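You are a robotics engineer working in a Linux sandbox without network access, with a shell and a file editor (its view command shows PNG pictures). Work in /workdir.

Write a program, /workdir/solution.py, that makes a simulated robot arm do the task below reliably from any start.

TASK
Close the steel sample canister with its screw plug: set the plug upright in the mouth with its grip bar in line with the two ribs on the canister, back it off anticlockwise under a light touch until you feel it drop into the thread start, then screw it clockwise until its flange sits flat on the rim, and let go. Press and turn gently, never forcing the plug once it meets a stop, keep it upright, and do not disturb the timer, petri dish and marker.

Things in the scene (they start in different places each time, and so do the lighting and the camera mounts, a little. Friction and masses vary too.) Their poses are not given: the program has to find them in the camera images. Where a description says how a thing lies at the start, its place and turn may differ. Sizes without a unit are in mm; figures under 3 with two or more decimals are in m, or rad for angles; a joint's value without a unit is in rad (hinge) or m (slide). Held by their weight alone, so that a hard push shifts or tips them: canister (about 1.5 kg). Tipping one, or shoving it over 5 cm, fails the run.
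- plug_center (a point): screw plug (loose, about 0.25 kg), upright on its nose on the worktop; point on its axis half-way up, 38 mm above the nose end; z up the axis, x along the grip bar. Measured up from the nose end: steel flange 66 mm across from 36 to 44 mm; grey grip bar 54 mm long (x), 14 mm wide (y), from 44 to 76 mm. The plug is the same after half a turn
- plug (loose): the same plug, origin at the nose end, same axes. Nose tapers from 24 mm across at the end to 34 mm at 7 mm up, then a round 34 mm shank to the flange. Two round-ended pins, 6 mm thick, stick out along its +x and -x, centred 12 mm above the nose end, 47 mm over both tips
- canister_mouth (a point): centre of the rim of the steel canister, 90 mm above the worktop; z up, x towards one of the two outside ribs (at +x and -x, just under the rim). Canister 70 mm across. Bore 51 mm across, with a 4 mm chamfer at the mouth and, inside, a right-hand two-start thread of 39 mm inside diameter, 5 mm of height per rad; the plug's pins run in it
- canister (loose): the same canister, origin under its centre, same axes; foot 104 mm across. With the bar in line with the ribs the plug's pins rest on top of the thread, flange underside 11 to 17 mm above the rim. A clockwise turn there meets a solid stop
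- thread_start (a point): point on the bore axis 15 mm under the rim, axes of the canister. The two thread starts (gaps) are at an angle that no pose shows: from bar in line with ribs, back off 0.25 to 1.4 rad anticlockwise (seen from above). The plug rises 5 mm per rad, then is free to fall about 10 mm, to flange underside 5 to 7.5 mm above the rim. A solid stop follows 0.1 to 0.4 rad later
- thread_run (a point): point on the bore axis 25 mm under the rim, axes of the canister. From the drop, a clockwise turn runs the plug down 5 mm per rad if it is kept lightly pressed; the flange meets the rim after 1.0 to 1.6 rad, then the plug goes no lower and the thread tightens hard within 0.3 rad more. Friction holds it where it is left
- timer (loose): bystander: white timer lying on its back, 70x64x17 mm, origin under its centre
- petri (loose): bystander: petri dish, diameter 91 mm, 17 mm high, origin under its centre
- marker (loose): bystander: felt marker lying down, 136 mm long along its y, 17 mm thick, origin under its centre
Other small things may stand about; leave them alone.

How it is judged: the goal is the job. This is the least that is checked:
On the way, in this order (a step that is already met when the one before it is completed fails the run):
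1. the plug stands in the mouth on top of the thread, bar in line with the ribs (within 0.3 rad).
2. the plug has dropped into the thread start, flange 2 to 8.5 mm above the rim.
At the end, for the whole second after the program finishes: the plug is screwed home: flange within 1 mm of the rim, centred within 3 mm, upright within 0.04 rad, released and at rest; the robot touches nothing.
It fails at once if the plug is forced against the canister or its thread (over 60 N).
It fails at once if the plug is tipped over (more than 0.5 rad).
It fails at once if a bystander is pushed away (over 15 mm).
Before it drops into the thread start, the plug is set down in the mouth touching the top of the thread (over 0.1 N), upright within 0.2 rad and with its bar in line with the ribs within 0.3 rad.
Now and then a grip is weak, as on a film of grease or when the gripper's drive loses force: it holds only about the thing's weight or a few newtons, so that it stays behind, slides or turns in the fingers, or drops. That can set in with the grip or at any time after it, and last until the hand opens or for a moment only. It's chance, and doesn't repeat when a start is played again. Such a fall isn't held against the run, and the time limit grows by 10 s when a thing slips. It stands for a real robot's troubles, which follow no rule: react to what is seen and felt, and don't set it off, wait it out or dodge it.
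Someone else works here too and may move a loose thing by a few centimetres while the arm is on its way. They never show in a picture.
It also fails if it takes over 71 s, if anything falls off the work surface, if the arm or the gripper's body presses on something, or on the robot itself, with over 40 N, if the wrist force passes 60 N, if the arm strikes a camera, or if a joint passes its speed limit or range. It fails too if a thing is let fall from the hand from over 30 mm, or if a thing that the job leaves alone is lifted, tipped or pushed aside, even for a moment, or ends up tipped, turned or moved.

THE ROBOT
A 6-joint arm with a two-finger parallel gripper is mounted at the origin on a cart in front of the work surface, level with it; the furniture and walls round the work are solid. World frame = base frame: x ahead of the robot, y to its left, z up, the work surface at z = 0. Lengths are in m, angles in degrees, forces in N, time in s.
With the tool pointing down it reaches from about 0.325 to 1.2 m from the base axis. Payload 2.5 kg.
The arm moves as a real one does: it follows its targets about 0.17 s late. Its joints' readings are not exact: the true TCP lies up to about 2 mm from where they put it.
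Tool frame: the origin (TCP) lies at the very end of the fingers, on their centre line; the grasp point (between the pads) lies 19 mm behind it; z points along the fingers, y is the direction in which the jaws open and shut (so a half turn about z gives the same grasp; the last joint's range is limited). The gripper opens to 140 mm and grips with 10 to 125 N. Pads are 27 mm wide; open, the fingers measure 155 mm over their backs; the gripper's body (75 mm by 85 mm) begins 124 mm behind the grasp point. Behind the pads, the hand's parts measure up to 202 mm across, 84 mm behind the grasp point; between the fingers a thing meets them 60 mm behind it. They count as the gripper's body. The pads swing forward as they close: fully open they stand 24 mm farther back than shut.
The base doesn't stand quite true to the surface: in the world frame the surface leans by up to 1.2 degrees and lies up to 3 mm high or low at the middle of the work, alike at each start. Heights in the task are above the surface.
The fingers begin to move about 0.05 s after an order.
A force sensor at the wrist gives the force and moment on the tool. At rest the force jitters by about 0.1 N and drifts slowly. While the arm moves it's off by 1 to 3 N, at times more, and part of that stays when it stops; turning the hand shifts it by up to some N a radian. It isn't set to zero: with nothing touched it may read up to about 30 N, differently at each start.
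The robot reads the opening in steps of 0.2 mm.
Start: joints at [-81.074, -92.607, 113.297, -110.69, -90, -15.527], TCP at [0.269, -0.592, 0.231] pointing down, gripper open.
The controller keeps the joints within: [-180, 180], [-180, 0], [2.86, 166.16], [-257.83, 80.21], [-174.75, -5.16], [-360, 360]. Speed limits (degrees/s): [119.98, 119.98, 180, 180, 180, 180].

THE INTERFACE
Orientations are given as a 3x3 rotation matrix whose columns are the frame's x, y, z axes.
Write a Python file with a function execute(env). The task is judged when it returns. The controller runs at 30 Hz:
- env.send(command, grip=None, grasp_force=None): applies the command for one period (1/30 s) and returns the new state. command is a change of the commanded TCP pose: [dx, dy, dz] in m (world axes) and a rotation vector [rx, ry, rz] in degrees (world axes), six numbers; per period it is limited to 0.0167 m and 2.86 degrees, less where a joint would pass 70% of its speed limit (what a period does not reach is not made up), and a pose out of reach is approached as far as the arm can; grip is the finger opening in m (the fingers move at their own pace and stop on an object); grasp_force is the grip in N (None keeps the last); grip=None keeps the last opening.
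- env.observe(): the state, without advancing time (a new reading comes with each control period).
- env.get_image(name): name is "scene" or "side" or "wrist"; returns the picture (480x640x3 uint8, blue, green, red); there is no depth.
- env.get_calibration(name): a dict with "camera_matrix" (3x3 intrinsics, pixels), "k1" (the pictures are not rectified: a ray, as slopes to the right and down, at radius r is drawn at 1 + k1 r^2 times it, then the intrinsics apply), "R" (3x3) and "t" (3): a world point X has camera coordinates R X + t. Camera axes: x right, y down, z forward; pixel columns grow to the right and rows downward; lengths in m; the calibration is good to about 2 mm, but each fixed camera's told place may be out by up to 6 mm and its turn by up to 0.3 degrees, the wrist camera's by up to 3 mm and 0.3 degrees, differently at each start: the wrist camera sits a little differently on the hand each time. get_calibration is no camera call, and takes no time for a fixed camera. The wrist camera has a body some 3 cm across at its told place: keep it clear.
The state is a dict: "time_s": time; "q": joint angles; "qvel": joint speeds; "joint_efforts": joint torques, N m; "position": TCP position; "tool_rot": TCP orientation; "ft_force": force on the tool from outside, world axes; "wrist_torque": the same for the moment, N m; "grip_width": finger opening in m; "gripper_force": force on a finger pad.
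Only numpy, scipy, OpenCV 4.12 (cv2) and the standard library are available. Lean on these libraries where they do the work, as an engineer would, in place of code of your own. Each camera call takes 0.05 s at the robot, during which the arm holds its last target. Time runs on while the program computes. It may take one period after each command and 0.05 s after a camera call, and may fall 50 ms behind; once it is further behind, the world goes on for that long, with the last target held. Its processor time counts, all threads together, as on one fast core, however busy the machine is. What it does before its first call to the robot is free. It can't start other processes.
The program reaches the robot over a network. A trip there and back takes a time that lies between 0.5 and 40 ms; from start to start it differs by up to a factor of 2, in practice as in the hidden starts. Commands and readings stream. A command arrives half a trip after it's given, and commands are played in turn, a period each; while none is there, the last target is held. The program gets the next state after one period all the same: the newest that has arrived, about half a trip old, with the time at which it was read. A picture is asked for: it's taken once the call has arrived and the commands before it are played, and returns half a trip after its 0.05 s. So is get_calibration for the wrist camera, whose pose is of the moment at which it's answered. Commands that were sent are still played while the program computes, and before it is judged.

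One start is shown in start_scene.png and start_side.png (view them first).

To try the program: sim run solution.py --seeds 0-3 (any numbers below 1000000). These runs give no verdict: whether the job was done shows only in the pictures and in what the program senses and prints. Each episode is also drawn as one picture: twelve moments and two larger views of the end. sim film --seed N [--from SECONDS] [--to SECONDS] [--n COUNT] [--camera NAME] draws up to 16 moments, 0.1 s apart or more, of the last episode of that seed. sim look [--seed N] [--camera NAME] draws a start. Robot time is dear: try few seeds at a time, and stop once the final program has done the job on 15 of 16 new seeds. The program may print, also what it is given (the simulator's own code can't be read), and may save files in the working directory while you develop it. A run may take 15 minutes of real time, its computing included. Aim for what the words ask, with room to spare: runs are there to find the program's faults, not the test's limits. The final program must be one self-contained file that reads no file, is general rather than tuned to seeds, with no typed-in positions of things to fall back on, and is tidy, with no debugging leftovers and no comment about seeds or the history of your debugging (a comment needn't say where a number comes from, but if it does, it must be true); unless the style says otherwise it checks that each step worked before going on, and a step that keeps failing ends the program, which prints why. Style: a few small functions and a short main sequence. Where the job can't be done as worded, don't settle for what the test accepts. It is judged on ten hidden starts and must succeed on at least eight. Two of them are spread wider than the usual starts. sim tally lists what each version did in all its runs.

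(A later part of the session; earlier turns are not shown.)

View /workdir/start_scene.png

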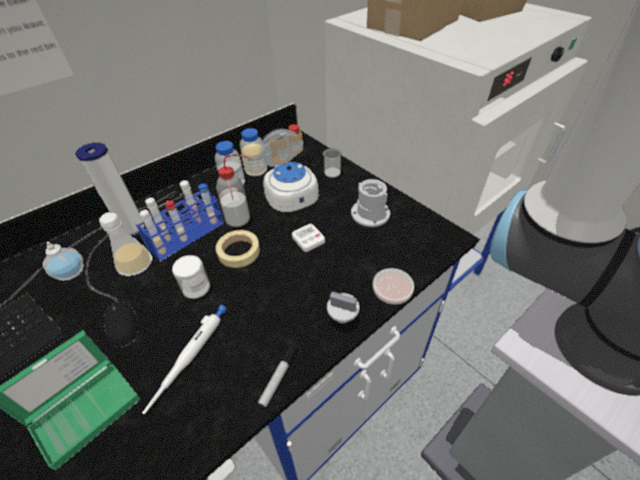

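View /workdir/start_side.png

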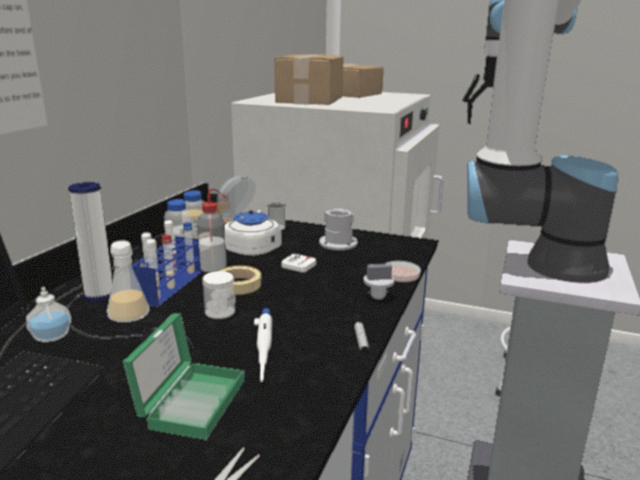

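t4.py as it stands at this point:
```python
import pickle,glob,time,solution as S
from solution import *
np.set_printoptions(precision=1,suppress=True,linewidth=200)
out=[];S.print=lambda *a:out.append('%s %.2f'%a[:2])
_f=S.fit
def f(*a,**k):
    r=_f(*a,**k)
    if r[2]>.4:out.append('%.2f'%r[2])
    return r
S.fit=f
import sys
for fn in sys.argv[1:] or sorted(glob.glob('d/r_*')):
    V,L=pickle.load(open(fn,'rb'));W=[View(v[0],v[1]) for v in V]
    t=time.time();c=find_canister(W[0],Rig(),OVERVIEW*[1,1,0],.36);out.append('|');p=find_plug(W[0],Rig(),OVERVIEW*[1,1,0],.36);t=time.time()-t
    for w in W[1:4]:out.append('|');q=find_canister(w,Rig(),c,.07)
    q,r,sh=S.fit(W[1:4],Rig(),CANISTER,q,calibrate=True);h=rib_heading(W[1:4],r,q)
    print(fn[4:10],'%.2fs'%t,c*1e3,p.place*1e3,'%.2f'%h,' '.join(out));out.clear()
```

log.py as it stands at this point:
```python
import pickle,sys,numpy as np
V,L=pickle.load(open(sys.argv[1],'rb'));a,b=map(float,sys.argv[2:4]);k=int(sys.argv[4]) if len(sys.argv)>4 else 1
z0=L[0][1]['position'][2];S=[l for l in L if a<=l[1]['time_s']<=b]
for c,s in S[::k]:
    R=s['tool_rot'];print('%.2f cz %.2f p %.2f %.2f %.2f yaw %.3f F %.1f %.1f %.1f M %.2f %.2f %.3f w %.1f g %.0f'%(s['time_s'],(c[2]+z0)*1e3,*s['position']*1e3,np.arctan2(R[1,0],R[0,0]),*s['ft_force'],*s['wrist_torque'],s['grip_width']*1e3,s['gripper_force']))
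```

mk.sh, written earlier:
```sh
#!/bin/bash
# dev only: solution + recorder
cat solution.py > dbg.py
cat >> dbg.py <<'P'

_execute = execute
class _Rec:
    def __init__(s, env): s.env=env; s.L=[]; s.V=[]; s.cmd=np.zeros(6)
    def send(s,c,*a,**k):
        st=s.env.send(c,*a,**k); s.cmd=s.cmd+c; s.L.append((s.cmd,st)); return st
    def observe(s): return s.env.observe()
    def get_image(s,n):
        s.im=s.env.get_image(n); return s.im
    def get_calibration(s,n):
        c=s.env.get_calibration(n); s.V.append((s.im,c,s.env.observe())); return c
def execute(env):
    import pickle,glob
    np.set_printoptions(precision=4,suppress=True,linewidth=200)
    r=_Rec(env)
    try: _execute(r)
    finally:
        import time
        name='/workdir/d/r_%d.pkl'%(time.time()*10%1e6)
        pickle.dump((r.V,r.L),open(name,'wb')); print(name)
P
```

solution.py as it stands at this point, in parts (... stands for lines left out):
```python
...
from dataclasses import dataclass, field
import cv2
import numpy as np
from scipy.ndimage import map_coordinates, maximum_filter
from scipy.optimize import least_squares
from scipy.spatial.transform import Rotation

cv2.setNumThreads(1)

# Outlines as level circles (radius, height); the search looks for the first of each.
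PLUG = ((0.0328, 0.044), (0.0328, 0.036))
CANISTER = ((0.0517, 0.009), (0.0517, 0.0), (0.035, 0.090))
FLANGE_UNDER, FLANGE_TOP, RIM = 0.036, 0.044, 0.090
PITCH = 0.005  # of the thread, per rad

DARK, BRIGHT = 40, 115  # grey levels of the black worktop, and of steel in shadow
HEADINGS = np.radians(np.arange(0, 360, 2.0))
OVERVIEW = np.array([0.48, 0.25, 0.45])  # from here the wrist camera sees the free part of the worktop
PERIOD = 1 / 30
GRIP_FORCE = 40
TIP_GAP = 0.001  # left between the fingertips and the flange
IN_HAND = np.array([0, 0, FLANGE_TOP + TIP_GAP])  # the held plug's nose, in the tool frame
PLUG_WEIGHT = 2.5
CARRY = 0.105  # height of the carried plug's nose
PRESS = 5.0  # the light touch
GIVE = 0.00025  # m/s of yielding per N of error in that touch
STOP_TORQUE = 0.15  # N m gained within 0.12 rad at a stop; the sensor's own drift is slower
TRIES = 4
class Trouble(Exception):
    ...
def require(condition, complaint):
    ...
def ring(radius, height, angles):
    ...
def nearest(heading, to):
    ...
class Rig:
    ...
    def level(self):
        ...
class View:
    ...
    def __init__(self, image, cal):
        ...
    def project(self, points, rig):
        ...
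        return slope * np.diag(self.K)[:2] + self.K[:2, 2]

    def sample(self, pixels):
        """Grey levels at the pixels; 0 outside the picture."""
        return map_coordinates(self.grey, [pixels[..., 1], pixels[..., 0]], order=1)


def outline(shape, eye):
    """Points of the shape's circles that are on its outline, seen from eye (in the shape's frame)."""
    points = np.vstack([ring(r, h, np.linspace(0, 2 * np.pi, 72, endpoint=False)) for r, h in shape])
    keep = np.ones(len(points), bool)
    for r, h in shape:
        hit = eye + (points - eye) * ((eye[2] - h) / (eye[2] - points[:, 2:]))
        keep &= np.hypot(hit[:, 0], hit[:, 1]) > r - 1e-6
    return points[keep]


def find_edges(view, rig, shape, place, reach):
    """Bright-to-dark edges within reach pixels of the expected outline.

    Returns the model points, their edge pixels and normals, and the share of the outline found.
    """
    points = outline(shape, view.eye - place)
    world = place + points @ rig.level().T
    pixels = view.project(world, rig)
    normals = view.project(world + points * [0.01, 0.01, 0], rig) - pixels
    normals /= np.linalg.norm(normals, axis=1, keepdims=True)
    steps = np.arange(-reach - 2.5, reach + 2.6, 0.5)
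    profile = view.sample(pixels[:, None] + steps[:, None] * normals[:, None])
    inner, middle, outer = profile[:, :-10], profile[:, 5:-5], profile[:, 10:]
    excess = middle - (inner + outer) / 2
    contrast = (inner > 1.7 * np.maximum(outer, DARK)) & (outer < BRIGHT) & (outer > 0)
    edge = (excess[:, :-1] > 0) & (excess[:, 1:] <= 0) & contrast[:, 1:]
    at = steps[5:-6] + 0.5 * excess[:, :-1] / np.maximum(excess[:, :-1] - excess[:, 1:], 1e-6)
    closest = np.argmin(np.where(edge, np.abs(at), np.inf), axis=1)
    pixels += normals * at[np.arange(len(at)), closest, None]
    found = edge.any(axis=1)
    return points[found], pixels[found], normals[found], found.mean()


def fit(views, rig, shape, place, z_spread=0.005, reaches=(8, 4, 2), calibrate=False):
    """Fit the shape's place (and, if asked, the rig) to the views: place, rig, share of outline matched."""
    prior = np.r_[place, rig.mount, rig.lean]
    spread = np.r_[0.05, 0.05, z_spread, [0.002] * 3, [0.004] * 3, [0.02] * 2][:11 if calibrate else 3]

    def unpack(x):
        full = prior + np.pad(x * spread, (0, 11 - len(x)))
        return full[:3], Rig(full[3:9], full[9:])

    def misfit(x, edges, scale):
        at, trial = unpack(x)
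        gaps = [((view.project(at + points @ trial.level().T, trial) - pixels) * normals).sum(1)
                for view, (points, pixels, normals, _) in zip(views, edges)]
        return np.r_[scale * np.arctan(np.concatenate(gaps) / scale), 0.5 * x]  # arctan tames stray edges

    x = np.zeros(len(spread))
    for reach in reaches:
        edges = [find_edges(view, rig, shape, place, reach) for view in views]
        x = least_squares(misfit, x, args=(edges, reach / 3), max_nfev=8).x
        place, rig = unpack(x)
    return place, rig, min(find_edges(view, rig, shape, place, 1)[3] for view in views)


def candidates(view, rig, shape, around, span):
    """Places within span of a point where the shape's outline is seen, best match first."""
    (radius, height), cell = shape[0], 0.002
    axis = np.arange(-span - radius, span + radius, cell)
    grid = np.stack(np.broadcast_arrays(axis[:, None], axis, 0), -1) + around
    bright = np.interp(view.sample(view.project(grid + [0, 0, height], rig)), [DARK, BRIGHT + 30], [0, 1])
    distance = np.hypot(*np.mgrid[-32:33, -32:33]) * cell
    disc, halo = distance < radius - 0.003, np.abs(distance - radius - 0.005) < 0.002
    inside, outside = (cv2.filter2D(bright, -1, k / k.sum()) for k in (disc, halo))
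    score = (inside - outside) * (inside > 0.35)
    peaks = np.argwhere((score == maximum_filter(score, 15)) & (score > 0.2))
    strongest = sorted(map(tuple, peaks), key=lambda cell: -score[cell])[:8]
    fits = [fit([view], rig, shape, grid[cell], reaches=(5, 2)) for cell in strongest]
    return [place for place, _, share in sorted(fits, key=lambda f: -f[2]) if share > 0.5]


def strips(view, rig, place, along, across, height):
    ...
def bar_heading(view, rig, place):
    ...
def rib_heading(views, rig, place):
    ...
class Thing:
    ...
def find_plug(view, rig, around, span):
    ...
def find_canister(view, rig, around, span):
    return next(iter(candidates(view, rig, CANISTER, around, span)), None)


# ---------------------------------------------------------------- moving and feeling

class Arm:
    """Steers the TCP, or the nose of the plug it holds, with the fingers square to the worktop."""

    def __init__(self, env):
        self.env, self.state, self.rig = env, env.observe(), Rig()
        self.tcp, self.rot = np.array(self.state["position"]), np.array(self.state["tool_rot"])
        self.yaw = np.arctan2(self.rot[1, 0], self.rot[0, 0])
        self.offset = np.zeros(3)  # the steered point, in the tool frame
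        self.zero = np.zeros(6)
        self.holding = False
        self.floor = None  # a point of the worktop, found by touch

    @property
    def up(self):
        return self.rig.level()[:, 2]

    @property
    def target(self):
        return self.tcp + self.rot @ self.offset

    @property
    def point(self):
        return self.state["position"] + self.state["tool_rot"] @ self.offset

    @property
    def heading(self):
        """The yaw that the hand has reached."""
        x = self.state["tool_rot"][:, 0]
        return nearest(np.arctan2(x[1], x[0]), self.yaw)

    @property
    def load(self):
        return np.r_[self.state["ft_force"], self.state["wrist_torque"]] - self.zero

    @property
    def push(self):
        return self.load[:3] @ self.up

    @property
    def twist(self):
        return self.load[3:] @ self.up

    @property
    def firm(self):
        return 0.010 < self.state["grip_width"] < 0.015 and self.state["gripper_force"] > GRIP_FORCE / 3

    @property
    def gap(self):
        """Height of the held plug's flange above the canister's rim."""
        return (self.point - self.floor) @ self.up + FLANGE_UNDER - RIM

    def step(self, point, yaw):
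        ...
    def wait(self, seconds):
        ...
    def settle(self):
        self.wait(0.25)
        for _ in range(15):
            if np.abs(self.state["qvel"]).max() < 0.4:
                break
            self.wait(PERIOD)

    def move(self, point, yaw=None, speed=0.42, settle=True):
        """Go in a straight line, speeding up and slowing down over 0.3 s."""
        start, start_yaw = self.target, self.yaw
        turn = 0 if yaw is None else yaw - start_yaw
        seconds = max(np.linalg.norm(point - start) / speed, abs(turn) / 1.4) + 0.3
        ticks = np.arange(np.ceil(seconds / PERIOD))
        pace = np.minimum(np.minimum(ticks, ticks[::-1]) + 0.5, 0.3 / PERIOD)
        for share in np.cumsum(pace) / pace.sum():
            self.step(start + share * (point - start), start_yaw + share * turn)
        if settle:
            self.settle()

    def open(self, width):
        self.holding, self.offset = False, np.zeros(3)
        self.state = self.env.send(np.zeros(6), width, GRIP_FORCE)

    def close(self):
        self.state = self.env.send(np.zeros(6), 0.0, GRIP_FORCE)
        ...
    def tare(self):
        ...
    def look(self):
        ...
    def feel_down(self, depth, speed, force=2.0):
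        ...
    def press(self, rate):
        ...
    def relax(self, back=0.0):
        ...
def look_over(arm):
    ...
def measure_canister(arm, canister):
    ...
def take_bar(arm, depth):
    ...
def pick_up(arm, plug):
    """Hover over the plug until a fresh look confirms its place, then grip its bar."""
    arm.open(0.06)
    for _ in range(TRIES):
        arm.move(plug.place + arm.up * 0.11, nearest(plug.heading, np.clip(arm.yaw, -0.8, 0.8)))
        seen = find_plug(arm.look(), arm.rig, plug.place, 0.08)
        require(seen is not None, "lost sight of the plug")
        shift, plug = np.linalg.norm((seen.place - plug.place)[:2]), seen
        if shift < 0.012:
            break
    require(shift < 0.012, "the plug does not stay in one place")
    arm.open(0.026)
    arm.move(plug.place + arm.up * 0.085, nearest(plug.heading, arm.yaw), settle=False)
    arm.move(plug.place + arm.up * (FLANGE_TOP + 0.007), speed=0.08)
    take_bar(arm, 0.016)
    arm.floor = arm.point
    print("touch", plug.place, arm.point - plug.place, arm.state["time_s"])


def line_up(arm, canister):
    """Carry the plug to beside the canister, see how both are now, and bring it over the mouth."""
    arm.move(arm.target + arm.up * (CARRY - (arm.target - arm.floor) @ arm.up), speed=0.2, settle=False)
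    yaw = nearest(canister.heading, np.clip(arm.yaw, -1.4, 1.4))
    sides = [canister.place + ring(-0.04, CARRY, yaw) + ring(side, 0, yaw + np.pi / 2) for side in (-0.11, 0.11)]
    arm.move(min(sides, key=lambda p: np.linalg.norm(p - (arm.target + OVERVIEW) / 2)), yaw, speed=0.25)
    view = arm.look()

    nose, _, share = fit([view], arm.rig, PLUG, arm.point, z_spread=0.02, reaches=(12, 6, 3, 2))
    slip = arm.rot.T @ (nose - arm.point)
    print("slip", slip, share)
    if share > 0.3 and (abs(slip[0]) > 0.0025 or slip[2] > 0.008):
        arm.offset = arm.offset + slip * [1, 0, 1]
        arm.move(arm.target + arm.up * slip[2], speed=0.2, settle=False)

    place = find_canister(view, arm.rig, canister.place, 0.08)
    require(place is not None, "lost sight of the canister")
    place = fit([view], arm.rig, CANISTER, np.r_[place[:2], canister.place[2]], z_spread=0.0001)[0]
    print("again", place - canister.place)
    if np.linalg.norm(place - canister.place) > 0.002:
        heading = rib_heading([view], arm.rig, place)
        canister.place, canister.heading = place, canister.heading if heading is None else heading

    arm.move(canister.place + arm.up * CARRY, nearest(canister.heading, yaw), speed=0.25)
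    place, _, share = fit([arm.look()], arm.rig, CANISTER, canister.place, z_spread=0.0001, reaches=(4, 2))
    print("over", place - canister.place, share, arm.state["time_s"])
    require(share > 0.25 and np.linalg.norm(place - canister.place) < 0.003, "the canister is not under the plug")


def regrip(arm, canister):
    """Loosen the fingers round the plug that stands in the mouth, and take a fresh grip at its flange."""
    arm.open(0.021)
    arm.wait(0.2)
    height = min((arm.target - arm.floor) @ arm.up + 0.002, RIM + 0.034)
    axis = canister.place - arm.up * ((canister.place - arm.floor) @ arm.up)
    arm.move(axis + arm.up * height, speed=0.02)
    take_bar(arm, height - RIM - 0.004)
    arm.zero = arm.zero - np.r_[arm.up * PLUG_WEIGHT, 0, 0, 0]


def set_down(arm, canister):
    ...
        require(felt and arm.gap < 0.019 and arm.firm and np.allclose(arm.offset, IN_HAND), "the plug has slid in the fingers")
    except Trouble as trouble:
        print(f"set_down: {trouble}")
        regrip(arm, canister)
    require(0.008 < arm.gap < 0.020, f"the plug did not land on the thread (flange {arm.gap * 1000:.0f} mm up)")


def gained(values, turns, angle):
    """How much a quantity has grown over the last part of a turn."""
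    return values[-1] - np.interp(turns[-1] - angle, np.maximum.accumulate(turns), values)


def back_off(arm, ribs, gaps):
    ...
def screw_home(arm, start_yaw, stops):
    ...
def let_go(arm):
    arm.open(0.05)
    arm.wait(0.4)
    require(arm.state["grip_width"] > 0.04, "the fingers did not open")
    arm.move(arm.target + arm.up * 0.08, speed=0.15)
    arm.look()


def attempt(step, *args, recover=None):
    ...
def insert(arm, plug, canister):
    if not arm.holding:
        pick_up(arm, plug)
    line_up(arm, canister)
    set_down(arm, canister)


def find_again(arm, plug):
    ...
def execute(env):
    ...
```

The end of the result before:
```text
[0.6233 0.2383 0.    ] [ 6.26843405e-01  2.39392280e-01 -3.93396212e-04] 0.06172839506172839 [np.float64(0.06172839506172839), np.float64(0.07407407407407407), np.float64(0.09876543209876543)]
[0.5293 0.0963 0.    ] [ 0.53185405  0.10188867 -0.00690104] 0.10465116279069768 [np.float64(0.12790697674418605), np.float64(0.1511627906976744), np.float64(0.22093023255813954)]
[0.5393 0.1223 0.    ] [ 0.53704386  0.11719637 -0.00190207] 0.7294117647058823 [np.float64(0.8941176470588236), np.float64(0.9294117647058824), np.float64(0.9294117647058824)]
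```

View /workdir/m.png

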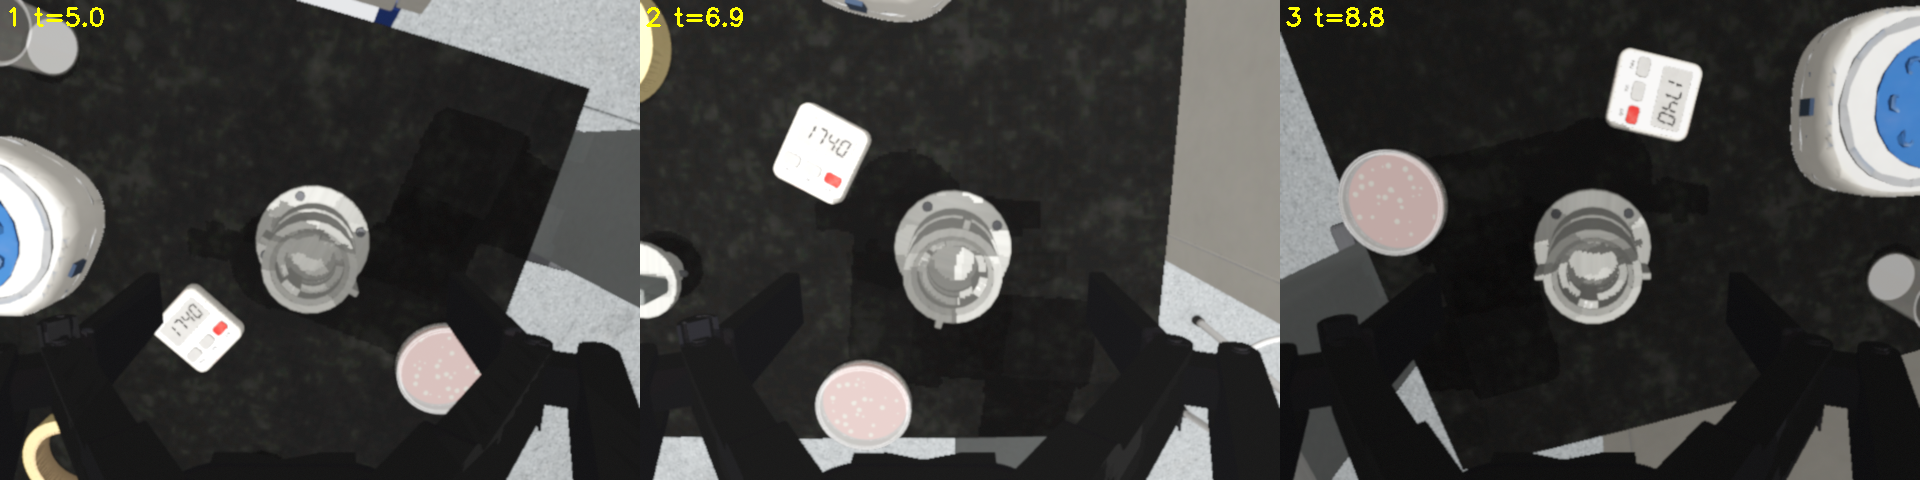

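```bash
cd /workdir; python3 - <<'E'
s=open('solution.py').read()
def rep(a,b):
    global s
    assert a in s,a
    s=s.replace(a,b)
def cut(a,b,new):
    global s
    i=s.index(a);j=s.index(b,i);s=s[:i]+new+s[j:]
cut("def outline(","def find_edges",'''def clearance(shape, eye, points):
    """How far the sight lines from eye to the points pass outside the shape (all in the shape's frame)."""
    hits = [eye + (points - eye) * ((eye[2] - h) / (eye[2] - points[..., 2:])) for _, h in shape]
    return np.min([np.hypot(hit[..., 0], hit[..., 1]) - r for hit, (r, _) in zip(hits, shape)], axis=0)


''')
rep("""    points = outline(shape, view.eye - place)
""","""    points = np.vstack([ring(r, h, np.linspace(0, 2 * np.pi, 72, endpoint=False)) for r, h in shape])
    points = points[clearance(shape, view.eye - place, points) > -1e-6]
""")
cut("    (radius, height), cell","    inside, outside","""    def square(half):
        axis = 0.002 * np.arange(-round(half / 0.002), round(half / 0.002) + 1)
        return np.stack(np.broadcast_arrays(axis[:, None], axis, height), -1)

    radius, height = shape[0]
    grid = around + square(span + radius)
    bright = np.interp(view.sample(view.project(grid, rig)), [DARK, BRIGHT + 30], [0, 1])
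    distance = clearance(shape, view.eye - around, square(2 * radius))
    disc, halo = distance < -0.003, np.abs(distance - 0.005) < 0.002
""")
rep("shape, grid[cell], reaches=(5, 2))","shape, grid[cell] - [0, 0, height], reaches=(12, 5, 2))")
rep("shape, place, 1)[3]","shape, place, 1.5)[3]")
rep("# Outlines as level circles (radius, height); the search looks for the first of each.","# Shapes as level circles (radius, height), the widest first.")
open('solution.py','w').write(s)
E
OMP_NUM_THREADS=1 python3 t4.py
```

```text
241250 0.25s [548.1 229.2   2.1] [536.1 376.3   2.5] 0.45 1.00 | 1.00 0.66 0.48 0.46 bar 1.05 | 0.96 | 0.94 | 0.80 0.95 rib 4.47
243401 0.24s [587.9  97.6   3.7] [614.1 291.1   2.4] 2.76 0.96 | 1.00 0.67 0.47 0.48 bar 0.81 | 0.98 | 0.98 | 0.90 0.94 rib 4.79
243423 0.24s [538.4 103.3   4.4] [505.3 322.6   6. ] 0.07 1.00 | 1.00 0.68 0.52 0.43 bar 0.63 | 0.96 | 0.92 | 0.83 0.94 rib 3.42
245601 0.23s [531.7  12.   -5.5] [477.9 361.1   2.4] 2.76 0.98 0.98 | 1.00 0.70 0.43 0.47 bar 2.01 | 0.97 | 0.96 | 0.82 0.94 rib 3.19
245613 0.24s [536.9 121.2   4.7] [519.2 381.9   3.9] 2.90 1.00 | 1.00 0.68 0.52 0.42 bar 1.32 | 0.96 | 0.99 | 0.93 0.92 rib 5.09
245656 0.25s [644.5  -6.2  -7.1] [571.3 255.4   5.8] 2.93 0.97 0.97 | 1.00 0.68 0.44 0.47 bar 1.20 | 0.98 | 0.98 | 0.72 0.81 rib 6.52
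245723 0.24s [439.5  44.9   2.3] [514.7 254.   10.7] 3.04 0.98 0.98 | 1.00 0.67 0.45 0.56 bar 0.95 | 0.98 | 0.97 | 0.85 0.92 rib 4.45
245937 0.25s [531.7 119.6   5.1] [404.9 298.9   7.4] 0.28 0.97 | 1.00 0.68 0.42 0.48 bar 2.11 | 0.94 | 0.98 | 0.95 0.95 rib 5.80
245972 0.25s [586.8  46.8   0. ] [636.4 267.3   1.1] 0.24 0.97 | 1.00 0.42 bar 1.42 | 0.94 | 0.98 | 0.93 0.94 rib 2.53
```

```bash
cd /workdir; sed -i 's/if share > 0.5\]/if share > 0.6]/' solution.py; ./mk.sh; sim run dbg.py --seeds 10-17 | grep -v -e '^    bar' -e '^    rib' -e drawn -e '^    can' -e printed
```

```text
seed 10: ran (34.65 s, 0.53 s of it while the program computed)
  peaks (forces smoothed over 0.04 s; joint_speed as a share of its limit): {'wrist_N': 15.42, 'joint_speed': 0.63}
    touch [ 0.4112  0.2973 -0.0025] [ 0.0002 -0.      0.0028] 13.7667
    slip [-0.0001 -0.0001  0.0025] 0.6486486486486487
    again [ 0.0004  0.0006 -0.0001]
    over [-0.     -0.0001  0.    ] 0.5764705882352941 17.3667
    set 0.01390690570969852 [-0.9395 -0.1428  4.8804 -0.039   0.3316 -0.0177] 21.1167
    drop 0.01698573517425961 0.005821848375398661 0.8451831303467991 27.1833
    home 0.00042426436178108484 0.005397584013617576 1.2642448552834664 True 31.2167
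    The plug is screwed home.
    /workdir/d/r_248267.pkl
seed 11: ran (33.64 s, 0.41 s of it while the program computed)
  peaks (forces smoothed over 0.04 s; joint_speed as a share of its limit): {'wrist_N': 13.5, 'joint_speed': 0.5}
    touch [ 0.5552  0.2245 -0.0051] [ 0.0001 -0.      0.0024] 14.45
    slip [ 0.0002 -0.0003  0.0022] 0.6621621621621622
    again [ 0.0004  0.0007 -0.0001]
    over [-0.0001 -0.0001 -0.    ] 0.5647058823529412 17.6333
    set 0.01538317024583305 [-1.2439 -0.1946  3.9871 -0.078   0.2892 -0.0147] 21.0667
    drop 0.016866124705750857 0.005682963366250571 0.5138002061037312 26.2
    home 0.00033360091950238036 0.00534936244674819 1.266351586925689 True 30.2333
    The plug is screwed home.
    /workdir/d/r_248250.pkl
seed 12: ran (43.76 s, 0.64 s of it while the program computed)
  peaks (forces smoothed over 0.04 s; joint_speed as a share of its limit): {'wrist_N': 15.03, 'joint_speed': 0.61}
    touch [ 0.5678  0.3833 -0.0019] [0.     0.     0.0004] 14.5417
    insert: the plug slipped out of the fingers
    touch [ 0.5685  0.3836 -0.002 ] [0.0001 0.     0.0005] 23.1833
    slip [ 0.0001  0.0001 -0.0006] 0.6486486486486487
    again [ 0.      0.0008 -0.0001]
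    over [ 0.0001 -0.0002 -0.    ] 0.573170731707317 27.0333
    set 0.015368528752640387 [-0.868  -0.2501  4.0388 -0.0525  0.2948 -0.0132] 30.7667
    drop 0.01769874775584579 0.006536852942254784 0.7019802226506924 36.2
    home 0.0012121489160431126 0.005324704026211671 1.270515363136197 True 40.2667
    The plug is screwed home.
    /workdir/d/r_248391.pkl
seed 13: ran (34.97 s, 0.72 s of it while the program computed)
  peaks (forces smoothed over 0.04 s; joint_speed as a share of its limit): {'wrist_N': 12.83, 'joint_speed': 0.5}; upsets: ['plug was moved 32 mm at 5.9 s']
    touch [ 0.636   0.201  -0.0045] [ 0.0001 -0.      0.0003] 15.0333
    slip [-0.0001 -0.0001 -0.0001] 0.6621621621621622
    again [ 0.0001  0.0005 -0.0001]
    over [-0.     -0.0001 -0.    ] 0.5833333333333334 19.0
    set 0.015687915373793215 [-0.9837  0.1792  4.5679  0.045   0.3876 -0.0244] 22.5583
    drop 0.017017938281417982 0.005814281524819831 0.4799483924938268 27.4917
    home 0.0004982577136397326 0.005316023811180098 1.2559667510521488 True 31.4917
    The plug is screwed home.
    /workdir/d/r_248268.pkl
seed 14: ran (45.03 s, 0.81 s of it while the program computed)
  peaks (forces smoothed over 0.04 s; joint_speed as a share of its limit): {'wrist_N': 16.03, 'joint_speed': 0.5}
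    touch [ 0.3833  0.2734 -0.0017] [0.0001 0.     0.0022] 14.075
    insert: the plug slipped out of the fingers
    touch [ 0.3829  0.2741 -0.0014] [0.0002 0.     0.002 ] 23.5083
    slip [ 0.0004 -0.0001  0.0014] 0.6621621621621622
    again [ 0.0001  0.0004 -0.0001]
    over [ 0.0002 -0.0001  0.    ] 0.5833333333333334 27.375
    set 0.012951318595831651 [-0.517  -0.4572  3.2238 -0.1198  0.1147  0.0123] 31.3083
    drop 0.01651680354539714 0.005438595639840449 0.960898490131354 37.5083
    home 7.394980384492489e-05 0.005364645835995524 1.265312119757085 True 41.575
    The plug is screwed home.
    /workdir/d/r_248655.pkl
seed 15: ran (34.98 s, 0.47 s of it while the program computed)
  peaks (forces smoothed over 0.04 s; joint_speed as a share of its limit): {'wrist_N': 11.48, 'joint_speed': 0.62}
    touch [ 0.5228  0.3188 -0.0022] [0.0001 0.0001 0.0009] 14.0417
    slip [-0.0003  0.      0.0001] 0.6486486486486487
    again [ 0.0003  0.     -0.0001]
    over [ 0.0001 -0.0001 -0.    ] 0.5647058823529412 17.75
    set 0.013975589735855581 [-0.6668 -0.1653  4.1943 -0.0019  0.3213 -0.0234] 21.5917
    drop 0.0172525584022028 0.006117534119086443 0.8832901002535927 27.5917
    home 0.0007520960206521266 0.005365438098434316 1.2579869738457758 True 31.5917
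    The plug is screwed home.
    /workdir/d/r_248569.pkl
seed 16: ran (45.61 s, 0.82 s of it while the program computed)
  peaks (forces smoothed over 0.04 s; joint_speed as a share of its limit): {'wrist_N': 13.13, 'joint_speed': 0.5}; upsets: ['plug was moved 20 mm at 9.5 s']
    touch [ 0.4353  0.4277 -0.0006] [0.     0.     0.0017] 14.85
    insert: the plug slipped out of the fingers
    touch [ 0.4345  0.4295 -0.0007] [0.0001 0.     0.0018] 24.0583
    slip [-0.0002 -0.0002  0.0006] 0.6621621621621622
    again [ 0.0002  0.0002 -0.0001]
    over [ 0.0001 -0.0002 -0.    ] 0.5714285714285714 28.05
    set 0.01379818526753529 [-0.5789 -0.187   3.525  -0.1201  0.2064 -0.0198] 31.925
    drop 0.0171212273002444 0.00600776209478078 0.9133561306208153 38.1917
    home 0.0006724276603961854 0.005335334434384595 1.2579264665436256 True 42.1917
    The plug is screwed home.
    /workdir/d/r_248698.pkl
seed 17: ran (34.34 s, 0.45 s of it while the program computed)
  peaks (forces smoothed over 0.04 s; joint_speed as a share of its limit): {'wrist_N': 13.26, 'joint_speed': 0.5}
    touch [ 0.5549  0.2987 -0.0024] [0.0001 0.     0.0004] 13.6667
    slip [-0.0004  0.     -0.0024] 0.5540540540540541
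    again [-0.0002  0.0003 -0.    ]
    over [ 0.0001 -0.0002  0.    ] 0.5853658536585366 17.85
    set 0.014849236450228315 [-0.6914 -0.112   4.1329  0.0563  0.3352 -0.0082] 21.5667
    drop 0.016720902592967934 0.005503355728135539 0.5979778059536143 26.8333
    home 0.0001986143521269801 0.005304741376008559 1.272538478786263 True 30.9
    The plug is screwed home.
    /workdir/d/r_248666.pkl
8 run
```

```bash
cd /workdir; python3 log.py d/r_248391.pkl 14.1 16.2 2; echo; python3 log.py d/r_248655.pkl 13.7 16 2; echo; python3 log.py d/r_248698.pkl 14.5 16.6 2; sim film --seed 14 --from 14 --to 15.6 --n 12 --camera side
```

```text
14.11 cz 43.46 p 568.43 382.74 42.74 yaw -0.209 F 3.3 9.7 -2.1 M -0.53 0.18 0.100 w 26.1 g 0
14.18 cz 43.46 p 568.45 382.76 43.15 yaw -0.209 F 2.9 9.5 -2.3 M -0.51 0.16 0.103 w 26.1 g 0
14.24 cz 43.46 p 568.42 382.73 43.32 yaw -0.209 F 3.3 9.5 -2.4 M -0.52 0.18 0.098 w 18.1 g 0
14.31 cz 43.46 p 568.58 382.78 43.54 yaw -0.209 F 3.0 9.8 -0.5 M -0.39 0.08 0.101 w 12.6 g 40
14.38 cz 43.46 p 568.52 382.77 43.51 yaw -0.209 F 3.7 10.0 -2.5 M -0.39 -0.11 0.093 w 12.6 g 39
14.44 cz 43.46 p 568.49 382.78 43.53 yaw -0.209 F 3.8 10.0 -2.5 M -0.38 -0.10 0.096 w 12.6 g 39
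14.51 cz 43.46 p 568.49 382.76 43.50 yaw -0.209 F 3.4 10.0 -2.1 M -0.41 0.04 0.094 w 12.6 g 40
14.57 cz 43.82 p 568.42 382.73 43.45 yaw -0.209 F 3.4 9.9 -2.9 M -0.42 0.03 0.100 w 13.7 g 9
14.64 cz 46.74 p 568.41 382.74 43.47 yaw -0.209 F 3.5 10.0 -3.0 M -0.42 0.05 0.096 w 13.7 g 8
14.71 cz 52.57 p 568.33 382.70 43.71 yaw -0.209 F 3.5 10.3 -3.6 M -0.33 0.06 0.102 w 13.7 g 7
14.78 cz 61.33 p 568.26 382.68 45.10 yaw -0.209 F 2.9 10.0 -4.0 M -0.30 0.12 0.097 w 13.7 g 7
14.84 cz 72.99 p 568.25 382.57 48.50 yaw -0.209 F 3.2 10.2 -3.7 M -0.29 0.12 0.098 w 13.7 g 7
14.91 cz 86.12 p 568.26 382.53 54.38 yaw -0.209 F 2.5 10.0 -3.7 M -0.29 0.11 0.110 w 13.7 g 6
14.97 cz 99.25 p 568.43 382.41 62.99 yaw -0.209 F 2.7 8.9 -4.9 M -0.38 0.14 0.112 w 13.7 g 5
15.04 cz 112.37 p 568.75 382.34 73.84 yaw -0.209 F 2.9 9.2 -4.3 M -0.46 0.15 0.100 w 13.3 g 7
15.11 cz 118.94 p 569.07 382.22 85.90 yaw -0.209 F 2.7 9.7 -3.1 M -0.53 0.16 0.098 w 0.2 g 0
15.18 cz 118.94 p 569.40 382.12 98.52 yaw -0.209 F 1.7 10.2 -2.4 M -0.54 0.20 0.112 w 0.9 g 0
15.24 cz 118.94 p 569.88 382.15 108.83 yaw -0.209 F 3.4 9.9 -0.9 M -0.52 0.15 0.104 w 16.0 g 0
15.31 cz 118.94 p 569.97 382.10 114.44 yaw -0.209 F 3.6 9.6 -1.8 M -0.53 0.17 0.097 w 32.7 g 0
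15.38 cz 118.94 p 569.83 381.98 116.99 yaw -0.209 F 3.1 9.6 -2.1 M -0.54 0.17 0.104 w 48.5 g 0
15.44 cz 119.66 p 569.64 381.91 118.09 yaw -0.209 F 3.2 10.0 -2.5 M -0.53 0.17 0.104 w 49.9 g 0
15.51 cz 125.39 p 569.58 381.84 118.62 yaw -0.209 F 3.0 9.9 -2.7 M -0.52 0.17 0.105 w 49.9 g 0
15.57 cz 136.87 p 569.40 381.77 119.26 yaw -0.209 F 3.2 9.9 -3.6 M -0.54 0.16 0.105 w 49.9 g 0
15.64 cz 154.09 p 569.18 381.71 122.02 yaw -0.209 F 3.1 9.2 -3.4 M -0.51 0.16 0.110 w 49.9 g 0
15.71 cz 174.17 p 569.09 381.64 128.79 yaw -0.209 F 3.0 8.9 -4.9 M -0.52 0.17 0.096 w 49.9 g 0
15.78 cz 188.52 p 569.13 381.65 140.39 yaw -0.209 F 2.6 10.0 -5.2 M -0.53 0.17 0.104 w 49.9 g 0
15.84 cz 197.13 p 569.48 381.78 155.90 yaw -0.209 F 1.6 9.1 -2.4 M -0.53 0.17 0.094 w 49.9 g 0
15.91 cz 200.00 p 569.86 381.97 171.51 yaw -0.209 F 3.0 10.0 -1.2 M -0.52 0.16 0.106 w 49.9 g 0
15.97 cz 200.63 p 570.12 382.05 184.24 yaw -0.209 F 4.3 10.0 -0.5 M -0.52 0.17 0.093 w 49.9 g 0
16.04 cz 205.68 p 570.12 382.05 192.46 yaw -0.209 F 3.8 9.5 -0.8 M -0.53 0.16 0.096 w 57.9 g 0
16.11 cz 215.78 p 569.70 381.69 197.09 yaw -0.209 F 3.9 10.0 -2.0 M -0.47 0.13 0.104 w 74.4 g 0
16.18 cz 230.93 p 568.44 380.17 201.31 yaw -0.207 F 3.4 10.1 -3.4 M -0.42 0.11 0.086 w 91.1 g 0

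13.71 cz 45.52 p 384.04 272.87 45.14 yaw 2.304 F 5.0 3.9 -2.2 M -0.02 -0.00 0.048 w 26.1 g 0
13.78 cz 45.52 p 384.04 272.87 45.33 yaw 2.304 F 4.9 4.0 -2.2 M -0.02 0.01 0.043 w 18.1 g 0
13.84 cz 45.52 p 384.17 272.89 45.53 yaw 2.304 F 5.6 4.3 -2.3 M 0.08 -0.23 0.035 w 12.6 g 39
13.91 cz 45.52 p 384.12 272.89 45.51 yaw 2.304 F 5.7 4.2 -2.0 M 0.05 -0.24 0.035 w 12.6 g 39
13.97 cz 45.52 p 384.11 272.90 45.53 yaw 2.304 F 5.6 4.3 -2.1 M 0.05 -0.24 0.043 w 12.6 g 39
14.04 cz 45.52 p 384.10 272.88 45.51 yaw 2.304 F 5.5 4.4 -2.0 M 0.09 -0.20 0.043 w 12.6 g 39
14.11 cz 45.89 p 384.05 272.88 45.48 yaw 2.304 F 5.4 4.3 -2.8 M 0.03 -0.16 0.047 w 13.5 g 12
14.18 cz 48.80 p 384.03 272.86 45.47 yaw 2.304 F 5.5 4.2 -3.0 M 0.05 -0.17 0.036 w 13.5 g 11
14.24 cz 54.64 p 383.92 272.83 45.69 yaw 2.304 F 5.4 4.6 -3.7 M 0.08 -0.14 0.039 w 13.5 g 11
14.31 cz 63.38 p 383.87 272.78 47.12 yaw 2.304 F 5.6 4.3 -4.2 M 0.09 -0.13 0.037 w 13.5 g 11
14.38 cz 75.05 p 383.82 272.73 50.52 yaw 2.304 F 5.6 4.5 -4.3 M 0.10 -0.13 0.045 w 13.5 g 10
14.44 cz 88.17 p 383.93 272.64 56.45 yaw 2.304 F 4.8 4.9 -3.9 M 0.09 -0.13 0.044 w 13.5 g 8
14.51 cz 101.29 p 384.14 272.58 65.05 yaw 2.304 F 4.4 4.0 -3.6 M 0.05 -0.08 0.035 w 13.5 g 7
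14.57 cz 114.41 p 384.45 272.45 75.80 yaw 2.304 F 3.7 3.5 -4.6 M -0.03 -0.00 0.046 w 13.1 g 10
14.64 cz 120.97 p 384.84 272.36 87.90 yaw 2.304 F 4.1 2.8 -2.6 M -0.02 -0.01 0.045 w 0.2 g 0
14.71 cz 120.97 p 385.22 272.24 100.47 yaw 2.304 F 4.1 3.2 -0.9 M -0.02 0.01 0.045 w 0.9 g 0
14.78 cz 120.97 p 385.68 272.22 110.65 yaw 2.304 F 4.9 4.2 -0.1 M -0.01 -0.01 0.045 w 16.0 g 0
14.84 cz 120.97 p 385.74 272.13 116.26 yaw 2.304 F 5.1 4.3 -0.9 M -0.01 -0.00 0.051 w 32.7 g 0
14.91 cz 120.97 p 385.56 272.04 118.86 yaw 2.304 F 5.1 4.3 -1.6 M -0.03 0.01 0.037 w 48.5 g 0
14.97 cz 121.67 p 385.36 271.98 120.01 yaw 2.304 F 4.7 4.1 -1.9 M -0.01 -0.01 0.051 w 49.9 g 0
15.04 cz 127.27 p 385.25 271.94 120.50 yaw 2.304 F 4.8 3.8 -2.0 M -0.02 -0.01 0.043 w 49.9 g 0
15.11 cz 138.46 p 385.12 271.89 121.23 yaw 2.304 F 5.4 3.7 -2.6 M -0.02 -0.01 0.043 w 49.9 g 0
15.18 cz 155.25 p 384.92 271.84 124.02 yaw 2.304 F 4.7 3.6 -3.3 M -0.02 -0.02 0.053 w 49.9 g 0
15.24 cz 174.84 p 384.80 271.80 130.58 yaw 2.304 F 4.4 4.3 -3.4 M -0.03 -0.01 0.042 w 49.9 g 0
15.31 cz 188.84 p 384.91 271.82 141.95 yaw 2.304 F 5.6 5.3 -4.8 M -0.02 -0.00 0.042 w 49.9 g 0
15.38 cz 197.24 p 385.28 271.90 156.99 yaw 2.304 F 5.2 3.6 -2.5 M -0.02 -0.01 0.057 w 49.9 g 0
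15.44 cz 200.03 p 385.72 272.03 172.18 yaw 2.304 F 5.4 4.1 -0.9 M -0.01 -0.02 0.039 w 49.9 g 0
15.51 cz 200.31 p 385.89 272.09 184.47 yaw 2.304 F 5.6 3.1 0.3 M -0.01 -0.01 0.032 w 49.9 g 0
15.57 cz 202.53 p 385.89 272.08 192.50 yaw 2.304 F 4.9 3.6 -0.1 M -0.01 0.01 0.039 w 57.9 g 0
15.64 cz 206.98 p 385.72 272.00 196.78 yaw 2.302 F 5.2 4.5 -1.7 M 0.01 0.03 0.044 w 74.4 g 0
15.71 cz 213.64 p 385.89 271.82 199.73 yaw 2.291 F 4.0 4.2 -2.5 M -0.02 0.03 0.046 w 91.1 g 0
15.78 cz 222.53 p 386.68 271.57 203.17 yaw 2.266 F 4.2 4.7 -3.1 M -0.02 0.05 0.037 w 107.9 g 0
15.84 cz 232.53 p 388.34 271.14 208.08 yaw 2.224 F 4.7 4.4 -3.1 M -0.02 0.05 0.048 w 124.3 g 0
15.91 cz 242.53 p 390.82 270.57 214.82 yaw 2.163 F 4.7 4.3 -2.9 M -0.02 0.02 0.027 w 139.0 g 0
15.97 cz 252.53 p 393.99 269.87 223.11 yaw 2.087 F 4.2 5.0 -2.8 M -0.02 0.01 0.022 w 139.9 g 0

14.52 cz 46.05 p 435.96 427.15 45.87 yaw 1.990 F 4.0 1.0 4.8 M -0.02 -0.32 0.058 w 22.0 g 0
14.58 cz 46.05 p 436.14 427.24 46.15 yaw 1.990 F 4.5 1.1 4.0 M 0.05 -0.38 0.057 w 12.6 g 39
14.65 cz 46.05 p 436.08 427.20 46.11 yaw 1.990 F 4.6 1.2 5.2 M 0.09 -0.51 0.067 w 12.6 g 40
14.72 cz 46.05 p 436.04 427.20 46.10 yaw 1.990 F 4.5 1.2 5.1 M 0.09 -0.51 0.056 w 12.6 g 40
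14.78 cz 46.05 p 436.06 427.18 46.13 yaw 1.990 F 4.7 1.2 5.1 M 0.09 -0.52 0.059 w 12.6 g 40
14.85 cz 46.05 p 435.95 427.16 46.05 yaw 1.990 F 4.4 1.1 4.8 M 0.03 -0.42 0.053 w 13.5 g 16
14.92 cz 47.51 p 435.96 427.16 46.05 yaw 1.990 F 4.3 0.9 4.7 M 0.02 -0.43 0.059 w 13.5 g 14
14.98 cz 51.89 p 435.90 427.12 46.15 yaw 1.990 F 4.3 1.0 3.4 M 0.02 -0.41 0.066 w 13.5 g 14
15.05 cz 59.18 p 435.76 427.00 47.12 yaw 1.990 F 4.3 0.9 2.8 M 0.02 -0.41 0.057 w 13.5 g 14
15.12 cz 69.39 p 435.75 426.93 49.97 yaw 1.990 F 4.3 1.0 2.8 M 0.01 -0.40 0.056 w 13.5 g 13
15.18 cz 82.15 p 435.75 426.88 55.23 yaw 1.990 F 3.5 1.1 3.4 M 0.02 -0.43 0.060 w 13.5 g 11
15.25 cz 95.28 p 435.92 426.76 63.20 yaw 1.990 F 3.2 0.7 3.9 M 0.01 -0.39 0.062 w 13.5 g 9
15.32 cz 108.41 p 436.19 426.73 73.53 yaw 1.990 F 4.4 1.6 3.1 M -0.01 -0.37 0.055 w 13.1 g 13
15.38 cz 114.97 p 436.52 426.67 85.36 yaw 1.990 F 2.9 0.4 5.3 M -0.02 -0.33 0.059 w 0.7 g 0
15.45 cz 114.97 p 436.92 426.64 97.63 yaw 1.990 F 4.2 0.9 5.9 M -0.03 -0.33 0.065 w 4.1 g 0
15.52 cz 114.97 p 437.35 426.73 106.66 yaw 1.990 F 4.6 0.4 7.3 M -0.02 -0.34 0.064 w 20.4 g 0
15.58 cz 114.97 p 437.31 426.63 111.25 yaw 1.990 F 4.0 0.9 6.0 M -0.04 -0.32 0.053 w 36.9 g 0
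15.65 cz 114.97 p 437.14 426.50 113.35 yaw 1.990 F 4.2 1.1 5.7 M -0.02 -0.33 0.057 w 49.5 g 0
15.72 cz 115.64 p 437.03 426.40 114.25 yaw 1.990 F 4.1 0.8 5.0 M -0.02 -0.32 0.055 w 49.9 g 0
15.78 cz 120.96 p 436.96 426.34 114.69 yaw 1.990 F 4.2 1.0 4.6 M -0.03 -0.33 0.066 w 49.9 g 0
15.85 cz 131.59 p 436.79 426.25 115.62 yaw 1.990 F 4.0 1.1 3.6 M -0.01 -0.33 0.049 w 49.9 g 0
15.92 cz 147.54 p 436.62 426.14 119.04 yaw 1.990 F 4.8 1.3 3.0 M -0.03 -0.33 0.051 w 49.9 g 0
15.98 cz 167.48 p 436.56 426.08 126.36 yaw 1.990 F 4.6 0.5 2.9 M -0.02 -0.33 0.052 w 49.9 g 0
16.05 cz 183.43 p 436.63 426.14 138.29 yaw 1.990 F 5.1 1.6 3.6 M -0.03 -0.31 0.058 w 49.9 g 0
16.12 cz 194.06 p 436.92 426.30 153.76 yaw 1.990 F 5.7 1.4 4.2 M -0.01 -0.34 0.062 w 49.9 g 0
16.18 cz 199.38 p 437.33 426.52 169.46 yaw 1.990 F 3.3 1.0 6.7 M -0.01 -0.34 0.063 w 49.9 g 0
16.25 cz 200.04 p 437.49 426.63 182.46 yaw 1.990 F 3.4 0.8 6.2 M -0.02 -0.33 0.050 w 49.9 g 0
16.32 cz 201.34 p 437.52 426.65 191.34 yaw 1.990 F 3.9 0.7 6.6 M -0.02 -0.33 0.053 w 54.0 g 0
16.38 cz 205.21 p 437.37 426.46 196.20 yaw 1.988 F 4.3 1.5 6.0 M 0.00 -0.31 0.061 w 70.3 g 0
16.45 cz 211.67 p 437.27 425.64 199.28 yaw 1.981 F 4.1 1.8 5.2 M 0.04 -0.30 0.074 w 87.0 g 0
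16.52 cz 220.72 p 437.53 423.69 202.77 yaw 1.959 F 4.4 1.6 4.1 M 0.04 -0.30 0.074 w 103.5 g 0
16.58 cz 232.02 p 438.26 420.27 207.88 yaw 1.922 F 4.2 0.8 4.3 M 0.06 -0.30 0.075 w 120.2 g 0
picture: /workdir/pics/part_0_14.png
```

```bash
cd /workdir; python3 - <<'E'
s=open('solution.py').read()
def rep(a,b):
    global s
    assert a in s,a
    s=s.replace(a,b)
def cut(a,b,new):
    global s
    i=s.index(a);j=s.index(b,i);s=s[:i]+new+s[j:]
rep('> GRIP_FORCE / 3','> 0.7 * GRIP_FORCE')
rep('''    @property
    def gap(self):
        """Height of the held plug's flange above the canister's rim."""
        return (self.point - self.floor) @ self.up + FLANGE_UNDER - RIM
''','''    @property
    def height(self):
        return (self.point - self.floor) @ self.up

    @property
    def gap(self):
        """Height of the held plug's flange above the canister's rim."""
        return self.height + FLANGE_UNDER - RIM
''')
rep('''    def move(self, point''','''    def move(self, point''')
rep('''    def open(self, width):''','''    def rise(self, distance, speed, settle=True):
        self.move(self.target + self.up * distance, speed=speed, settle=settle)

    def open(self, width):''')
rep('''arm.state["time_s"])


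def line_up''','''arm.state["time_s"])
    arm.rise(0.008, 0.04)
    if not arm.firm:
        arm.feel_down(0.010, 0.012)
        arm.open(0.05)
        raise Trouble("the grip is too weak to carry the plug")


def line_up''')
rep("arm.move(arm.target + arm.up * (CARRY - (arm.target - arm.floor) @ arm.up), speed=0.2, settle=False)","arm.rise(CARRY - arm.height, 0.2, settle=False)")
rep("arm.move(arm.target + arm.up * slip[2], speed=0.2, settle=False)","arm.rise(slip[2], 0.2)")
rep("arm.move(arm.target + arm.up * 0.08, speed=0.15)\n    arm.look()","arm.rise(0.08, 0.15)")
cut("def regrip","def gained",'''def off_axis(arm, canister):
    """The level step from the steered point to the canister's axis."""
    step = canister.place - arm.target
    return step - arm.up * (step @ arm.up)


def regrip(arm, canister):
    """Loosen the fingers round the plug that stands in the mouth, and take a fresh grip at its flange."""
    arm.open(0.021)
    arm.move(arm.target + off_axis(arm, canister) + arm.up * 0.002, speed=0.05)
    if arm.height > RIM + 0.036:  # the plug may lean, so come down wide of its bar
        arm.open(0.06)
        arm.wait(0.3)
        arm.tare()
        arm.feel_down(arm.height - RIM - 0.034, 0.014)
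        arm.open(0.021)
        arm.wait(0.5)
    take_bar(arm, arm.height - RIM - 0.004)
    arm.zero[:3] -= arm.up * PLUG_WEIGHT


def set_down(arm, canister):
    """Lower the plug into the mouth until its pins rest on the thread."""
    try:
        require(arm.holding, "the plug fell into the mouth")
        arm.tare()
        felt = arm.feel_down(arm.gap - 0.021, 0.016, force=3.0) or arm.feel_down(0.014, 0.005)
        print("set", arm.gap, arm.load, arm.state["time_s"])
        require(felt and arm.gap < 0.019 and arm.firm and np.allclose(arm.offset, IN_HAND), "the plug has slid in the fingers")
    except Trouble as trouble:
        print(f"set_down: {trouble}")
        attempt(regrip, arm, canister)
        print("set2", arm.gap)
    require(0.008 < arm.gap < 0.020, f"the plug did not land on the thread (flange {arm.gap * 1000:.0f} mm up)")


''')
rep('''    line_up(arm, canister)
    set_down''','''    try:
        line_up(arm, canister)
    except Trouble:
        if arm.holding or np.linalg.norm(off_axis(arm, canister)) > 0.002:
            raise
    set_down''')
open('solution.py','w').write(s)
E
cat > inj.sh <<'E'
#!/bin/bash
# dev only: inj.sh name step delay width frames(0 = until the program opens the hand)
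./mk.sh; cp dbg.py inj_$1.py
cat >> inj_$1.py <<P
_F=dict(n=None,left=None,done=False)
def _wrap(f):
    def g(*a):
        if _F['n'] is None:_F['n']=round($3*30)
        return f(*a)
    g.__name__=f.__name__;return g
$2=_wrap($2)
_send=_Rec.send
def _s(s,c,grip=None,force=None):
    if _F['n'] is not None and not _F['done']:
        _F['n']-=1
        if _F['n']==0: grip=$4; print('INJECT',s.env.observe()['time_s'])
        elif _F['n']<0:
            if grip is not None:_F['done']=True
            elif $5 and _F['n']==-$5: grip=0.0;_F['done']=True
    return _send(s,c,grip,force)
_Rec.send=_s
P
E
chmod +x inj.sh
./inj.sh a line_up 1.2 0.0145 2; ./inj.sh b set_down 0.4 0.018 8; ./inj.sh c back_off 0.7 0.0145 0; ./inj.sh d screw_home 1.0 0.017 0
i=20; for n in a b c d; do sim run inj_$n.py --seeds $i-$i | grep -v -e '^    bar' -e '^    rib'  -e '^    can' -e printed; i=$((i+1)); done
```

```text
seed 20: ran (49.34 s, 0.53 s of it while the program computed)
  peaks (forces smoothed over 0.04 s; joint_speed as a share of its limit): {'wrist_N': 18.15, 'joint_speed': 0.5}; upsets: ['plug was moved 26 mm at 9.4 s']
    touch [ 0.4538  0.2978 -0.0004] [0.0001 0.     0.    ] 15.1667
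    INJECT 17.1333
    slip [-0.0003 -0.0001  0.0137] 0.5342465753424658
    again [ 0.0001  0.0009 -0.    ]
    over [ 0. -0.  0.] 0.5595238095238095 21.1667
    set 0.015580148764459678 [-0.6663 -0.3441  3.8514 -0.1279  0.1818 -0.008 ] 24.7667
    set_down: the plug has slid in the fingers
    set2 0.013290315586559354
    drop 0.015804716958011028 0.004322196521967525 0.6499569343524545 34.4333
    home 0.004492295184008371 -0.00017009866204084623 0.032152420543551274 False 34.7
    screw_home: the plug stopped after 0.03 rad, -0.2 mm lower
    home 0.002342960365629476 0.001979236156338049 0.8214440027760803 True 39.5333
    screw_home: the plug stopped after 0.82 rad, 2.0 mm lower
    home 0.0009585710899887301 0.003363625431978795 1.0935367797277424 True 43.7333
    screw_home: the plug stopped after 1.09 rad, 3.4 mm lower
    home 0.0007012499214563706 0.0036209466005111546 1.30067565817758 True 47.6
    screw_home: the plug stopped after 1.30 rad, 3.6 mm lower
    Stopped: screw_home failed 4 times
    /workdir/d/r_250372.pkl
seed 20 drawn, picture: /workdir/pics/film_20_20.png
1 run
seed 21: ran (54.57 s, 0.48 s of it while the program computed)
  peaks (forces smoothed over 0.04 s; joint_speed as a share of its limit): {'wrist_N': 13.04, 'joint_speed': 0.5}
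    touch [ 0.5321  0.3846 -0.0022] [0.0001 0.     0.0014] 14.0
    slip [-0.0007 -0.0002  0.0008] 0.6486486486486487
    again [ 0.0007 -0.0001 -0.0001]
    over [ 0. -0. -0.] 0.5802469135802469 18.9833
    INJECT 19.4667
    set 0.04894256637355443 [ 0.1768 -0.5064  2.8233 -0.0068 -0.0057 -0.008 ] 19.6667
    set_down: the plug has slid in the fingers
    set2 0.012016184826382253
    back_off: the plug does not follow the hand
    back_off: the plug does not follow the hand
    back_off: the fingers did not close firmly on the bar
    drop 0.017853153420819973 0.006909992791511929 1.7308278329017348 43.3333
    home 0.0019037678177140083 0.005006224973797921 1.2341879824629451 True 47.2667
    screw_home: the plug stopped after 1.23 rad, 5.0 mm lower
    home 0.0007418161733146744 0.006168176618197255 1.4350293770922358 True 51.2
    The plug is screwed home.
    /workdir/d/r_251010.pkl
seed 21 drawn, picture: /workdir/pics/film_21_21.png
1 run
seed 22: ran (44.77 s, 0.37 s of it while the program computed)
  peaks (forces smoothed over 0.04 s; joint_speed as a share of its limit): {'wrist_N': 10.32, 'joint_speed': 0.61}
    touch [ 0.5179  0.4494 -0.0032] [ 0.0001 -0.      0.0032] 14.0417
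    slip [-0.0002 -0.0001  0.0069] 0.6756756756756757
    again [ 0.0002  0.0007 -0.    ]
    over [ 0.0002 -0.      0.    ] 0.5903614457831325 18.8333
    set 0.018522569196655764 [-0.1046 -0.6002  3.184  -0.1699  0.0348 -0.0106] 21.6417
    INJECT 22.3083
    back_off: the plug does not follow the hand
    drop 0.019033173428130684 0.004943718499130334 0.7816305266977845 32.7417
    home 0.0012193567488172075 0.0037243617503131266 0.9078958238342121 True 35.3417
    screw_home: the plug stopped after 0.91 rad, 3.7 mm lower
    screw_home: the fingers did not close firmly on the bar
    home 0.00048319866511220555 0.0044605198340181285 1.12754067457636 True 41.475
    The plug is screwed home.
    /workdir/d/r_251496.pkl
seed 22 drawn, picture: /workdir/pics/film_22_22.png
1 run
seed 23: ran (41.2 s, 0.56 s of it while the program computed)
  peaks (forces smoothed over 0.04 s; joint_speed as a share of its limit): {'wrist_N': 15.55, 'joint_speed': 0.5}; upsets: ['plug was moved 27 mm at 9.4 s']
    touch [0.4305 0.396  0.0025] [ 0.0001  0.0001 -0.0017] 15.4333
    slip [-0.0005 -0.0001 -0.0013] 0.44594594594594594
    again [ 0.0007 -0.     -0.0001]
    over [ 0.0001 -0.0001  0.    ] 0.5925925925925926 20.1917
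    set 0.01365597816011982 [-0.2395  0.1319  3.4965 -0.02    0.2362 -0.0074] 24.225
    drop 0.017266951340713543 0.006073970023638964 0.9600933076015563 30.7583
    INJECT 31.725
    home 0.004434027963594239 0.0016399420600447245 0.3446513641448128 False 31.825
    screw_home: the plug stopped after 0.34 rad, 1.6 mm lower
    home 0.0004783438461158085 0.005595626177523155 1.2667718567534925 True 37.8583
    The plug is screwed home.
    /workdir/d/r_251876.pkl
seed 23 drawn, picture: /workdir/pics/film_23_23.png
1 run
```

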